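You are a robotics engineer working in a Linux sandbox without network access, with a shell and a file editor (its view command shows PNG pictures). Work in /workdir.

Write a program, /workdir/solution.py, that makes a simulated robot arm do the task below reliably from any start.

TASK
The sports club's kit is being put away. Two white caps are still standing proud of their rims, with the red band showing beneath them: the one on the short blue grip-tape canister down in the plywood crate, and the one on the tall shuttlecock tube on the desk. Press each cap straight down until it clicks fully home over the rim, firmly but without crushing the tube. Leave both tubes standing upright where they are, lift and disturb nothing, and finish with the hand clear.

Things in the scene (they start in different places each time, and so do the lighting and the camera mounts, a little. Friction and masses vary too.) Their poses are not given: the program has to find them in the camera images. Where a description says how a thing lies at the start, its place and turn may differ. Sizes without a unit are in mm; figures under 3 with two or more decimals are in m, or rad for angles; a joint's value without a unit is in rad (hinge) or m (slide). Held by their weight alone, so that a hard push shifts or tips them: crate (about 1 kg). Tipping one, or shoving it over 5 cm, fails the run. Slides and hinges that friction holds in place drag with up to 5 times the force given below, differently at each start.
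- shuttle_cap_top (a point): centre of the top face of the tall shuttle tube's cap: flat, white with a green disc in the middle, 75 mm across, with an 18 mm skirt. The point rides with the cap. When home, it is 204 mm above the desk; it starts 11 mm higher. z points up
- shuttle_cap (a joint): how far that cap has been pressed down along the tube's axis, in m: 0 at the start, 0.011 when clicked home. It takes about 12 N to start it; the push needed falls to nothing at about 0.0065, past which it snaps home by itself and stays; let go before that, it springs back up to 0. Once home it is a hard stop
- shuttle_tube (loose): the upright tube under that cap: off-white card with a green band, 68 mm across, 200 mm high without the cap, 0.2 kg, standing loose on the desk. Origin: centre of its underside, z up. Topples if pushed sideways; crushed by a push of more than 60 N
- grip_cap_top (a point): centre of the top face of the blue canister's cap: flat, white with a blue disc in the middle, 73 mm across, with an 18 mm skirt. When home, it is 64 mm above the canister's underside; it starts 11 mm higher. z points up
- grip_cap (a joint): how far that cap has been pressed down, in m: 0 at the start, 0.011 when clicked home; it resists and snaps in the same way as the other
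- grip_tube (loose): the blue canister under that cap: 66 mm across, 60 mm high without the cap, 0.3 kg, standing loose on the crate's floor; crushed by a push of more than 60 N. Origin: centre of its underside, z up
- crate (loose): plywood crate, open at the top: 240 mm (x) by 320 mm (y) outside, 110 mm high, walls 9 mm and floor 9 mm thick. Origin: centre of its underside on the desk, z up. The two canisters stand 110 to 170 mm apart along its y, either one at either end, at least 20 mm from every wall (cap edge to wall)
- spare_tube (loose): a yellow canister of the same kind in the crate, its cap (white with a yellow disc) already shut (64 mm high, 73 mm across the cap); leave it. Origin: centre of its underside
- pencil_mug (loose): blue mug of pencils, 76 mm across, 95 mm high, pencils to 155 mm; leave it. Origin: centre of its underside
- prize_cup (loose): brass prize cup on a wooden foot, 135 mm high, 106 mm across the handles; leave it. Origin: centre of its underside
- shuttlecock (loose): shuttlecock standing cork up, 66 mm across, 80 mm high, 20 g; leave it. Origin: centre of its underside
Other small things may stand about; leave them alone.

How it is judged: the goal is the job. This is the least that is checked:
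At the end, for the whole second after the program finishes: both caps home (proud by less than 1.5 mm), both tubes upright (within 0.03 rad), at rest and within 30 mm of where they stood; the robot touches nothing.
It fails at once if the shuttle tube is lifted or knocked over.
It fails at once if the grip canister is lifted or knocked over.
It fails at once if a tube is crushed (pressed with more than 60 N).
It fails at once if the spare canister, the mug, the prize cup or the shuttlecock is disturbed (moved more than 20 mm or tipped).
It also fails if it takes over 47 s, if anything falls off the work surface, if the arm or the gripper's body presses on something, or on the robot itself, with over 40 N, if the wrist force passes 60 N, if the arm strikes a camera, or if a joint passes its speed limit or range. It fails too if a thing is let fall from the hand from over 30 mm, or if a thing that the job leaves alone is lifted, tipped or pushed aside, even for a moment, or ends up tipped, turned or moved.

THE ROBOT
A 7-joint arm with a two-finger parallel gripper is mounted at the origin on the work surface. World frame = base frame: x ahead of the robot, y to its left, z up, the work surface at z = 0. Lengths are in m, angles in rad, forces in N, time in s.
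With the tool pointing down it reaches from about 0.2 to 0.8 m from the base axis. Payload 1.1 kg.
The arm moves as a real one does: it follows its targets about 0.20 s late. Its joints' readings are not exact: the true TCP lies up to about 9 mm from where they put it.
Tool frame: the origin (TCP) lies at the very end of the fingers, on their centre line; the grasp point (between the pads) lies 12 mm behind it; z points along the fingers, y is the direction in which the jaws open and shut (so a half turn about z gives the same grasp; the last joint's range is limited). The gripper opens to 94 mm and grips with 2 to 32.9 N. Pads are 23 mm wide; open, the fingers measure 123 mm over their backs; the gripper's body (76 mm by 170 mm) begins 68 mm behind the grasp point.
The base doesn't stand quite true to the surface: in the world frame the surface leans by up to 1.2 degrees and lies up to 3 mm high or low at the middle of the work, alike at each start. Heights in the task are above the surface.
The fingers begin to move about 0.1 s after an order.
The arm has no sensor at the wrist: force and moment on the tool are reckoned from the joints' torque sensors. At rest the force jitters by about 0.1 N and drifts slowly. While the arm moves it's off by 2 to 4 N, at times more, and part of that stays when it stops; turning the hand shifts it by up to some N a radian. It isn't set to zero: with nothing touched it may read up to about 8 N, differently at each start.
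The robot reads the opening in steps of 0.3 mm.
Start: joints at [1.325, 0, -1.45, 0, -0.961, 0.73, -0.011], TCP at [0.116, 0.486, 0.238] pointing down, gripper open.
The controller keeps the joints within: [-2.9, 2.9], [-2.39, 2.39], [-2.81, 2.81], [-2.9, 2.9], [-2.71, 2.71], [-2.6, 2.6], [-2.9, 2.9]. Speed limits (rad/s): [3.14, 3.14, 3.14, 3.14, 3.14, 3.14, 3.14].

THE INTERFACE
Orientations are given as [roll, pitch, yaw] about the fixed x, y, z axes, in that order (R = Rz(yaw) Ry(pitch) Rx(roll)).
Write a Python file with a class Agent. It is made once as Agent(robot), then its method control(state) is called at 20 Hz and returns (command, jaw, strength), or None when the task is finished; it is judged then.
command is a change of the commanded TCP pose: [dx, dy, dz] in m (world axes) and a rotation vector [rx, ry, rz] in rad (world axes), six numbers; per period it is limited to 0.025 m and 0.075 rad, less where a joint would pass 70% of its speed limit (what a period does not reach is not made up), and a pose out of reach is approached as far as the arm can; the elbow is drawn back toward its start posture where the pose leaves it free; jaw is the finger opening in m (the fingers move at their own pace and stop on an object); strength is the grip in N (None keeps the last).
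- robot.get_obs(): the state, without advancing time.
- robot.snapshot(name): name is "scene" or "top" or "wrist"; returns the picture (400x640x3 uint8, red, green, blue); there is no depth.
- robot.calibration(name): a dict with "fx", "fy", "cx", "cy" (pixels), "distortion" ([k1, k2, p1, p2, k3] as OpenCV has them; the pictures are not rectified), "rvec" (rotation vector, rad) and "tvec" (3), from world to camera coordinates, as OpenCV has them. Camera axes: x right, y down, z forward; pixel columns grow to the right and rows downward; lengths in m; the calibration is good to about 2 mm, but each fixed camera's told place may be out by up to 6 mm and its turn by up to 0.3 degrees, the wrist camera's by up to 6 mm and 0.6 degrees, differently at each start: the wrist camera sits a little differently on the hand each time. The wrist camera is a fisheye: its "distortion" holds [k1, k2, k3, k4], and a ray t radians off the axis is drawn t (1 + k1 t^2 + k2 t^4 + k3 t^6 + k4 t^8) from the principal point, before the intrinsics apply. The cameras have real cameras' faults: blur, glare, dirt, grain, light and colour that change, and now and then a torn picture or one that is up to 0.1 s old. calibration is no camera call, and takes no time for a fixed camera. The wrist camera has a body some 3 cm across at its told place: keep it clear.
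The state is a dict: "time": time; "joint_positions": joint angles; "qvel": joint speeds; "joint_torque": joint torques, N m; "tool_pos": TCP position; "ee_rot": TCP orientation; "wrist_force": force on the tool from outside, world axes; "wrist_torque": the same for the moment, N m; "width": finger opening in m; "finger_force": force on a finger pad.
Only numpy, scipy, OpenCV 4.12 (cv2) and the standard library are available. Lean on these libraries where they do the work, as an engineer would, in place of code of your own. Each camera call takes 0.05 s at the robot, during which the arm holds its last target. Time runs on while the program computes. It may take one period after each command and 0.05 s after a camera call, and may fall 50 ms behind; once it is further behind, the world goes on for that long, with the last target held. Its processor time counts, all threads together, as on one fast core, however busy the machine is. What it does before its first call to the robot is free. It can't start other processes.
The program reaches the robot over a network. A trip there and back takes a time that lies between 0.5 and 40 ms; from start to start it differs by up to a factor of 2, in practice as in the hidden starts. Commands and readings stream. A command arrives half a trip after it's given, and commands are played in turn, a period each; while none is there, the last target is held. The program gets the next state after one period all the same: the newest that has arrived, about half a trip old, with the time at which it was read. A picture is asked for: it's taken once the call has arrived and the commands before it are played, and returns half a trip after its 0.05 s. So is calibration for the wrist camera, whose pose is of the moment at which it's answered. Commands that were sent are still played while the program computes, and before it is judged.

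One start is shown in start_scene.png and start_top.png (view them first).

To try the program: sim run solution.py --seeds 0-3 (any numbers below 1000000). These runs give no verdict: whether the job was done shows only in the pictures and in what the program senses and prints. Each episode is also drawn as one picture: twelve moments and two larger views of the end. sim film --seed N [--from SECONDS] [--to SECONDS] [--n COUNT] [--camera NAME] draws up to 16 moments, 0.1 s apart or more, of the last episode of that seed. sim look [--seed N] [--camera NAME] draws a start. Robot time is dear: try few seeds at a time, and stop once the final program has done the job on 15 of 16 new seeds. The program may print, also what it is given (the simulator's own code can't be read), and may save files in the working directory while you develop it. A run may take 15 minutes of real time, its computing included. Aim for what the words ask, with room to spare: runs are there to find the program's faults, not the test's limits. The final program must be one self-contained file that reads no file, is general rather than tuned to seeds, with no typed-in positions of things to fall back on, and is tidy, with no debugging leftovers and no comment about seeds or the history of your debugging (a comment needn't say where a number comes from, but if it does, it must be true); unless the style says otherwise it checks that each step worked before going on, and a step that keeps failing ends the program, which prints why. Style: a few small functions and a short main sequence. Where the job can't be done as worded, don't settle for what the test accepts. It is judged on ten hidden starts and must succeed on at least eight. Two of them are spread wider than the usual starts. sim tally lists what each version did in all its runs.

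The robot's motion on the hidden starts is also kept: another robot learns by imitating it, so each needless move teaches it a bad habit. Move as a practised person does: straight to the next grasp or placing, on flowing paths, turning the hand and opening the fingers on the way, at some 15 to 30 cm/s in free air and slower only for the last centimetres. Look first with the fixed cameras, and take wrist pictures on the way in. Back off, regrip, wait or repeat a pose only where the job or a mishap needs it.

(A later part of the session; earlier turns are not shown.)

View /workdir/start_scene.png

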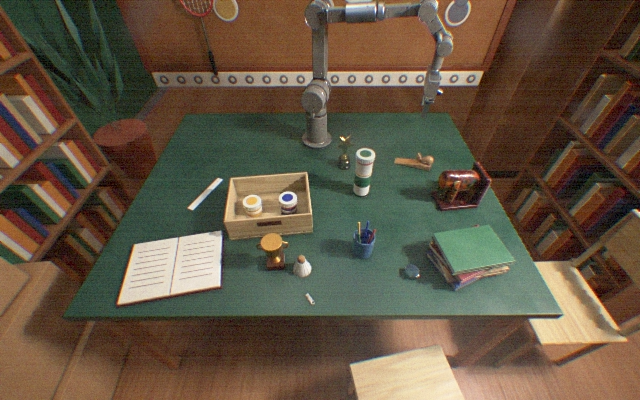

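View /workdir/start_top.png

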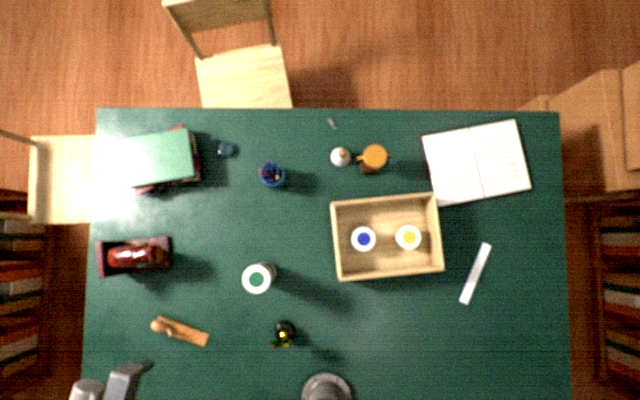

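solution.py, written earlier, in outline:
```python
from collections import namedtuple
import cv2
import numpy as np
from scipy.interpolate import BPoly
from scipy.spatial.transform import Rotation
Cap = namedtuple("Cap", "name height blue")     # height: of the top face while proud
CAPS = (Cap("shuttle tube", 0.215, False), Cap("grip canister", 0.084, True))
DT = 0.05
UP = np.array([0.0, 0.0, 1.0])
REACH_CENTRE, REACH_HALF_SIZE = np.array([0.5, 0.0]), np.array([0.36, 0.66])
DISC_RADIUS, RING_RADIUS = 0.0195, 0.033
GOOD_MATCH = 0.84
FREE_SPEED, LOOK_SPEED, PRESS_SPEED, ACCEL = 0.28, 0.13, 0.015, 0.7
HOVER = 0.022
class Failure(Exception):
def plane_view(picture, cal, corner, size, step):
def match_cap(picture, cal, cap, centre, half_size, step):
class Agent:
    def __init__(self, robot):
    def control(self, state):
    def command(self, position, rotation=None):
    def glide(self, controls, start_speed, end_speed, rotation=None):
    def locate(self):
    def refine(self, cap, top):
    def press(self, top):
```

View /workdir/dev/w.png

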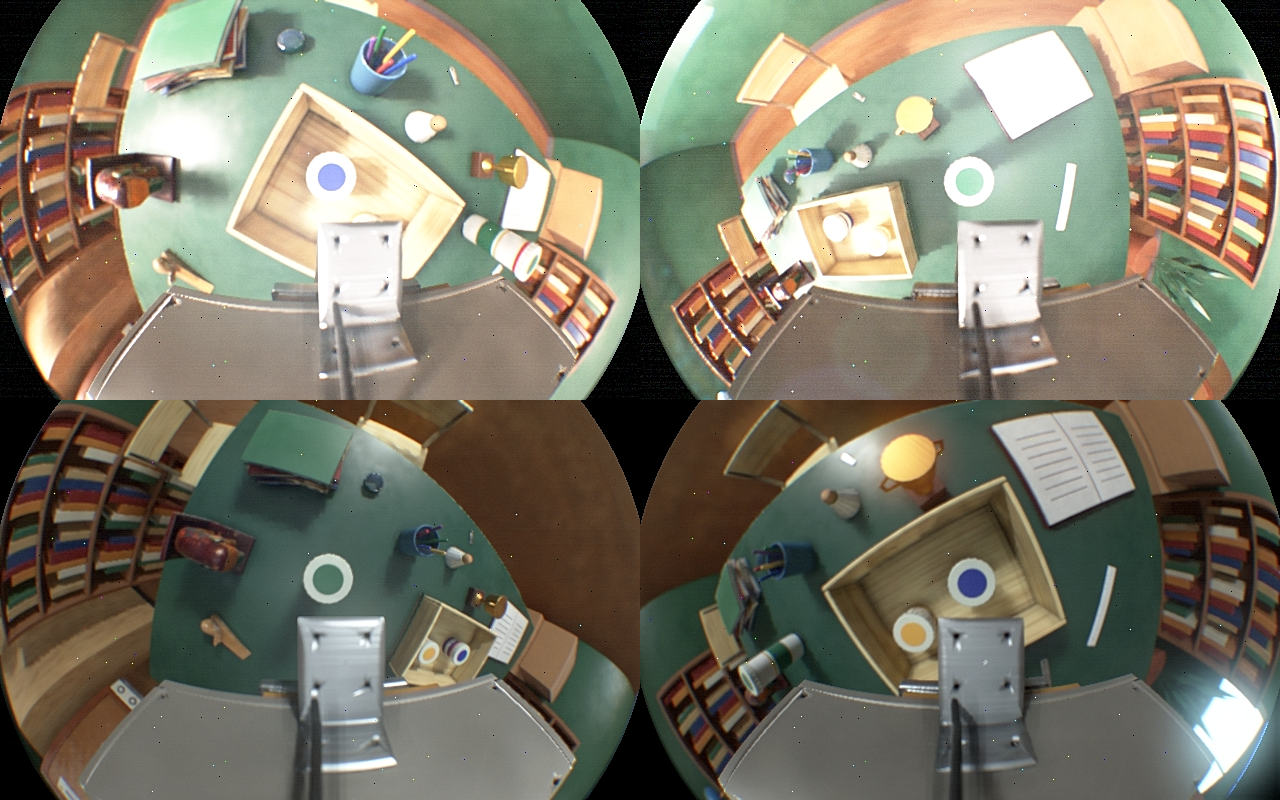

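```bash
cd /workdir; cat > solution.py <<'E'
"""Press the two proud caps home with the closed fingertips.

The fixed cameras find the caps, a wrist picture on the way down corrects the aim, and
each press is confirmed by feel: the fingers meet the cap, then its stop a stroke lower.
"""
from collections import deque, namedtuple

import cv2
import numpy as np
from scipy.interpolate import BPoly
from scipy.spatial.transform import Rotation

Cap = namedtuple("Cap", "name height blue")  # height: of its top face while it stands proud
CAPS = (Cap("shuttle tube", 0.215, False), Cap("grip canister", 0.084, True))

DT = 0.05
UP = np.array([0.0, 0.0, 1.0])
JAW, GRIP = 0.0, 15.0

# Seeing
REACH_CENTRE, REACH_HALF_SIZE = np.array([0.5, 0.0]), np.array([0.36, 0.66])
DISC_RADIUS, RING_RADIUS = 0.0195, 0.033
SURE_MATCH, FAIR_MATCH = 0.87, 0.75
WRIST_WEIGHT = 0.7

# Moving
FREE_SPEED, LOOK_SPEED, TOUCH_SPEED, PRESS_SPEED, ACCEL = 0.28, 0.12, 0.03, 0.015, 0.7
LOOK_HEIGHT, HOVER_HEIGHT, CLEAR_HEIGHT = 0.06, 0.02, 0.10

# Pressing
TOUCH_FORCE, HOME_FORCE, MAX_FORCE = 7.0, 11.0, 34.0
HOME_TRAVEL = 0.0095  # of the cap's 11 mm stroke
MAX_DEPTH = 0.03      # of the fingertips below the expected top face


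class Failure(Exception):
    """A step kept failing; the message says why."""


def plane_view(picture, cal, corner, size, step):
    """Resample a picture onto a level grid from corner: columns along x, rows along y."""
    rot = Rotation.from_rotvec(cal["rvec"]).as_matrix()
    grid_to_camera = np.column_stack([rot[:, :2] * step, rot @ corner + cal["tvec"]])
    k = np.array([[cal["fx"], 0, cal["cx"]], [0, cal["fy"], cal["cy"]], [0, 0, 1]])
    lens = cv2.fisheye if len(cal["distortion"]) == 4 else cv2
    maps = lens.initUndistortRectifyMap(k, np.asarray(cal["distortion"], float),
                                        np.linalg.inv(grid_to_camera), np.eye(3), size, cv2.CV_32FC1)
    return cv2.remap(picture, *maps, cv2.INTER_LINEAR).astype(np.float32)


def match_cap(picture, cal, cap, centre, half_size, step):
    """Best match of the cap's coloured disc in its white ring: (score up to 1, position)."""
    corner = np.append(centre - half_size, cap.height)
    view = plane_view(picture, cal, corner, tuple(int(n) for n in 2 * half_size / step), step)
    n = int(RING_RADIUS / step)
    radius = np.hypot(*np.mgrid[-n:n + 1, -n:n + 1]) * step
    window = (radius < RING_RADIUS) / np.sum(radius < RING_RADIUS)
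    pattern = np.clip((radius - DISC_RADIUS) / 0.008, -0.5, 0.5)
    pattern -= np.sum(pattern * window)
    pattern /= np.sqrt(np.sum(pattern ** 2 * window))
    # Both discs are dark in red; how dark they are in green and blue tells them apart.
    dark_r, dark_g, dark_b = cv2.split(cv2.filter2D(view, -1, pattern * window))
    red = view[..., 0]
    variance = cv2.filter2D(red ** 2, -1, window) - cv2.filter2D(red, -1, window) ** 2
    score = dark_r / np.sqrt(np.maximum(variance, 0) + 9)
    is_peak = score == cv2.dilate(score, np.ones((2 * n + 1, 2 * n + 1)))
    is_blue = dark_g - dark_b > 0.22 * dark_r
    _, best, _, pixel = cv2.minMaxLoc(score * (is_peak & (is_blue == cap.blue)))
    return best, corner + step * np.array([*pixel, 0])


def locate_caps(robot):
    """Top face centres of both caps, from whichever fixed cameras show them well."""
    matches = {cap: [] for cap in CAPS}
    for _ in range(6):
        for camera in ("top", "scene"):
            picture, cal = robot.snapshot(camera), robot.calibration(camera)
            for cap in CAPS:
                matches[cap].append(match_cap(picture, cal, cap, REACH_CENTRE, REACH_HALF_SIZE, 0.003))
        best = {cap: max(matches[cap], key=lambda match: match[0]) for cap in CAPS}
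        unseen = [cap.name for cap in CAPS if best[cap][0] < SURE_MATCH]
        if not unseen:
            return {cap: np.mean([place for score, place in matches[cap] if score > FAIR_MATCH
                                  and np.linalg.norm(place - best[cap][1]) < RING_RADIUS], axis=0)
                    for cap in CAPS}
    raise Failure("the fixed cameras do not show the cap of the " + " or the ".join(unseen))


def tool_pose(state):
    return Rotation.from_euler("xyz", state["ee_rot"]), np.array(state["tool_pos"])


class WristCamera:
    """The wrist camera, with its mount on the hand taken while the arm is still at rest."""

    def __init__(self, robot, state):
        self.robot, self.cal = robot, robot.calibration("wrist")
        rotation, position = tool_pose(state)
        view = Rotation.from_rotvec(self.cal["rvec"])
        self.mount_rotation, self.mount_shift = view * rotation, view.apply(position) + self.cal["tvec"]

    def refine(self, cap, top):
        """The cap's top face centre, corrected by a picture taken on the move."""
        for _ in range(2):
            picture = self.robot.snapshot("wrist")
            rotation, position = tool_pose(self.robot.get_obs())
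            view = self.mount_rotation * rotation.inv()
            cal = dict(self.cal, rvec=view.as_rotvec(), tvec=self.mount_shift - view.apply(position))
            score, seen = match_cap(picture, cal, cap, top[:2], np.full(2, 0.07), 0.001)
            if score > FAIR_MATCH:
                return top + WRIST_WEIGHT * (seen - top)
        print(f"No clear wrist picture of the {cap.name}: going by the fixed cameras.")
        return top


class Agent:
    """Each motion is a generator that yields one command per period."""

    def __init__(self, robot):
        self.robot = robot
        self.state = self.rotation = self.target = self.wrist = None
        self.upward_forces = deque(maxlen=8)
        self.touch_heights = {}
        self.steps = self.main()

    def control(self, state):
        self.state = state
        self.upward_forces.append(state["wrist_force"][2])
        try:
            return next(self.steps, None)
        except Failure as failure:
            print("Stopped:", failure)
            return None

    def command(self, position, rotation):
        change = np.r_[position - self.target, (rotation * self.rotation.inv()).as_rotvec()]
        self.target, self.rotation = position, rotation
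        return change, JAW, GRIP

    def glide(self, controls, start_speed, end_speed, rotation=None):
        """Follow the Bezier curve from the present target, turning the hand on the way."""
        curve = BPoly(np.array([self.target, *controls])[:, None], [0, 1])(np.linspace(0, 1, 200))
        along = np.r_[0, np.cumsum(np.linalg.norm(np.diff(curve, axis=0), axis=1))]
        speed = np.sqrt(np.minimum(start_speed ** 2 + 2 * ACCEL * along,
                                   end_speed ** 2 + 2 * ACCEL * (along[-1] - along))).clip(max=FREE_SPEED)
        times = np.r_[0, np.cumsum(2 * np.diff(along) / (speed[1:] + speed[:-1]))]
        first = self.rotation
        turn = np.zeros(3) if rotation is None else (rotation * first.inv()).as_rotvec()
        for share in np.linspace(0, 1, int(np.ceil(times[-1] / DT)) + 1)[1:]:
            position = np.array([np.interp(share * times[-1], times, axis) for axis in curve.T])
            yield self.command(position, Rotation.from_rotvec(turn * share ** 2 * (3 - 2 * share)) * first)

    def approach(self, cap, top):
        """Arch over to just above the cap; returns the corrected centre of its top face."""
        bearing = np.arctan2(top[1], top[0])
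        # Coming down a little from the base's side keeps the cap out from behind the camera's bracket.
        slope = UP - 0.3 * np.array([np.cos(bearing), np.sin(bearing), 0])
        look = top + LOOK_HEIGHT * slope
        lift = np.r_[self.target[:2], max(self.target[2] + CLEAR_HEIGHT, look[2] + 0.05)]
        yield from self.glide([lift, look + 0.10 * slope, look + 0.06 * slope, look], 0, LOOK_SPEED,
                              Rotation.from_euler("xyz", [np.pi, 0, bearing - np.pi]))
        top = self.wrist.refine(cap, top)
        hover = top + HOVER_HEIGHT * UP
        yield from self.glide([look - 0.012 * slope, hover + 0.012 * UP, hover], LOOK_SPEED, TOUCH_SPEED)
        return top

    def press(self, cap, top):
        """Push straight down until the cap is on its stop; returns what went wrong, if anything."""
        unloaded = np.median(self.upward_forces)
        while True:
            force, height = self.upward_forces[-1] - unloaded, self.state["tool_pos"][2]
            if force > TOUCH_FORCE:
                travel = self.touch_heights.setdefault(cap, height) - height
                if force > HOME_FORCE and travel > HOME_TRAVEL:
                    return None
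                if force > MAX_FORCE:
                    return f"it gave only {travel * 1000:.1f} mm under {force:.0f} N"
            if height < top[2] - MAX_DEPTH:
                return "the fingers did not meet its stop"
            speed = PRESS_SPEED if cap in self.touch_heights else TOUCH_SPEED
            yield self.command(self.target - speed * DT * UP, self.rotation)

    def withdraw(self):
        """Lift the hand straight up, clear of the cap."""
        yield from self.glide([self.target + CLEAR_HEIGHT * UP], 0, 0)
        for _ in range(20):
            if np.linalg.norm(self.state["tool_pos"] - self.target) < 0.01:
                return
            yield self.command(self.target, self.rotation)
        raise Failure("the hand did not lift clear")

    def shut(self, cap, top):
        for _ in range(2):
            top = yield from self.approach(cap, top)
            fault = yield from self.press(cap, top)
            if fault is None:
                print(f"The cap of the {cap.name} is home.")
                return
            print(f"The cap of the {cap.name} is not home: {fault}.")
        yield from self.withdraw()
        raise Failure(f"two presses did not shut the {cap.name}")

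    def main(self):
        self.rotation, self.target = tool_pose(self.state)
        self.wrist = WristCamera(self.robot, self.state)
        tops = locate_caps(self.robot)
        for cap in sorted(CAPS, key=lambda cap: np.linalg.norm((tops[cap] - self.target)[:2])):
            yield from self.shut(cap, tops[cap])
        yield from self.withdraw()
E
cat > mkdev.sh <<'E'
cat solution.py - > devrun.py <<'P'

import pickle
_A=Agent; _m=match_cap; M=[]
def match_cap(picture,cal,cap,centre,half,step):
    r=_m(picture,cal,cap,centre,half,step); M.append((cap.name,step,r[0],r[1],centre,cal,picture)); return r
class Agent(_A):
    def __init__(s,robot):
        s.log=[]; super().__init__(robot)
    def control(s,st):
        out=super().control(st)
        s.log.append((st,s.target.copy()))
        if out is None:
            n=int(abs(s.log[0][0]['joint_torque'][1])*1e4); print('log',n)
            end={c:(s.robot.snapshot(c),s.robot.calibration(c)) for c in ('scene','wrist','top')}
            pickle.dump(dict(log=s.log,M=M,end=end,touch={c.name:h for c,h in s.touch_heights.items()}),open(f'dev/r{n}.pkl','wb'))
        return out
P
E
cat > rep.py <<'E'
import pickle,sys,numpy as np,cv2
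from scipy.spatial.transform import Rotation as R
import solution as S
np.set_printoptions(precision=1,suppress=True,linewidth=200,floatmode='fixed')
tiles=[]
for n in sys.argv[1:]:
    d=pickle.load(open(f'dev/r{n}.pkl','rb')); L=d['log']
    P=np.array([s['tool_pos'] for s,t in L]); F=np.array([s['wrist_force'] for s,t in L]); T=np.array([t for s,t in L])
    print('==',n,'t=%.1f'%L[-1][0]['time']); row=[]
    for cap in S.CAPS:
        m=[x for x in d['M'] if x[0]==cap.name]; w=[x for x in m if x[1]<.002]; f=[x for x in m if x[1]>.002]
        c=w[0][4]; h=d['touch'][cap.name]
        i=np.where((np.linalg.norm(P[:,:2]-c,axis=1)<.03)&(P[:,2]<=h)&(P[:,2]>h-.03))[0]
        f0=np.median(F[i[0]-8:i[0]-2],axis=0); g=F[i]-f0; up=P[i,2]>h-.007
        sc0=f[1]; sc1=S.match_cap(*d['end']['scene'],cap._replace(height=cap.height-.011),c,np.full(2,.07),.001)
        sc0=S.match_cap(f[1][6],f[1][5],cap,c,np.full(2,.07),.001)
        print(' ',cap.name[:4],c*1e3,'sc',[round(x[2],2) for x in m],'wr-fix',(w[-1][3][:2]-c)*1e3,'dz %.1f trav %.1f Fclick %.0f Fend %.0f lat %.0f drift %.1f'%((h-cap.height)*1e3,(h-P[i,2].min())*1e3,g[up,2].max(),g[~up,2].max(),np.linalg.norm(g[:,:2],axis=1).max(),np.linalg.norm(P[i,:2]-P[i[0],:2],axis=1)[g[:,2]>5].max()*1e3),'moved',(sc1[1]-sc0[1])[:2]*1e3,'free noise %.1f'%np.abs(F[i[0]-16:i[0]-1,2]-f0[2]).max())
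        for pic,k in ((f[1][6],f[1][5]),d['end']['scene']):
            q=R.from_rotvec(k['rvec']).apply(np.r_[c,cap.height-.025])+k['tvec']; uv=(k['fx']*q[0]/q[2]+k['cx'],k['fy']*q[1]/q[2]+k['cy'])
            row.append(cv2.resize(cv2.getRectSubPix(pic,(40,40),uv),(160,160),interpolation=cv2.INTER_CUBIC)[:,:,::-1])
        row.append(w[-1][6][100:260,240:400,::-1])
    k=d['end']['wrist']; last=min(S.CAPS,key=lambda c:abs(P[-1,2]-.09-c.height))
    tiles.append(np.hstack(row))
cv2.imwrite('dev/t.png',np.vstack(tiles))
E
sh mkdev.sh; sim run devrun.py --seeds 2-5 | tee out.txt; python3 rep.py $(awk '/ log /{print $2}' out.txt); sim look --seed 20
```

View /workdir/dev/t.png

```text
seed 2: ran (11.47 s)
  peaks (forces smoothed over 0.04 s; joint_speed as a share of its limit): {'wrist_N': 21.24, 'joint_speed': 0.2}
  printed:
    The cap of the grip canister is home.
    The cap of the shuttle tube is home.
    log 181272
seed 3: ran (10.72 s)
  peaks (forces smoothed over 0.04 s; joint_speed as a share of its limit): {'wrist_N': 20.6, 'joint_speed': 0.2}
  printed:
    The cap of the shuttle tube is home.
    The cap of the grip canister is home.
    log 152813
seed 4: ran (11.5 s)
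  peaks (forces smoothed over 0.04 s; joint_speed as a share of its limit): {'wrist_N': 19.27, 'joint_speed': 0.21}
  printed:
    The cap of the grip canister is home.
    The cap of the shuttle tube is home.
    log 166485
seed 5: ran (10.55 s)
  peaks (forces smoothed over 0.04 s; joint_speed as a share of its limit): {'wrist_N': 19.44, 'joint_speed': 0.19}
  printed:
    The cap of the shuttle tube is home.
    The cap of the grip canister is home.
    log 170456
seed 2 drawn, picture: /workdir/pics/film_26_2.png
seed 3 drawn, picture: /workdir/pics/film_26_3.png
seed 4 drawn, picture: /workdir/pics/film_26_4.png
seed 5 drawn, picture: /workdir/pics/film_26_5.png
4 run
== 181272 t=9.9
  shut [ 585.5 -208.5] sc [0.97, 0.96, 0.94] wr-fix [2.0 0.0] dz -5.0 trav 11.0 Fclick 14 Fend 16 lat 3 drift 1.7 moved [1.0 1.0] free noise 1.2
  grip [503.0 193.5] sc [0.9, 0.99, 0.96] wr-fix [1.0 1.0] dz -3.6 trav 11.1 Fclick 15 Fend 21 lat 5 drift 0.3 moved [0.0 0.0] free noise 0.9
== 152813 t=9.2
  shut [468.5 235.5] sc [0.96, 0.99, 0.95] wr-fix [6.0 6.0] dz -3.9 trav 11.0 Fclick 13 Fend 18 lat 5 drift 1.6 moved [0.0 0.0] free noise 1.2
  grip [ 521.0 -133.5] sc [0.97, 0.99, 0.95] wr-fix [2.0 5.0] dz -5.4 trav 11.2 Fclick 16 Fend 19 lat 6 drift 0.2 moved [0.0 0.0] free noise 1.3
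== 166485 t=10.0
  shut [ 648.5 -225.0] sc [0.99, 0.94, 0.95] wr-fix [14.0  3.0] dz -4.3 trav 11.1 Fclick 14 Fend 19 lat 4 drift 1.3 moved [0.0 0.0] free noise 2.5
  grip [518.0  70.5] sc [0.97, 0.96, 0.97] wr-fix [12.0  5.0] dz -4.0 trav 11.2 Fclick 14 Fend 19 lat 5 drift 0.4 moved [1.0 0.0] free noise 1.5
== 170456 t=9.0
  shut [444.5 261.0] sc [0.95, 0.96, 0.94] wr-fix [8.0 8.0] dz -3.8 trav 11.0 Fclick 14 Fend 17 lat 4 drift 2.0 moved [0.0 0.0] free noise 1.8
  grip [494.0 -84.0] sc [0.93, 0.97, 0.84] wr-fix [8.0 3.0] dz -5.3 trav 11.1 Fclick 15 Fend 19 lat 6 drift 0.5 moved [0.0 0.0] free noise 1.0
picture: /workdir/pics/look_1.png
```

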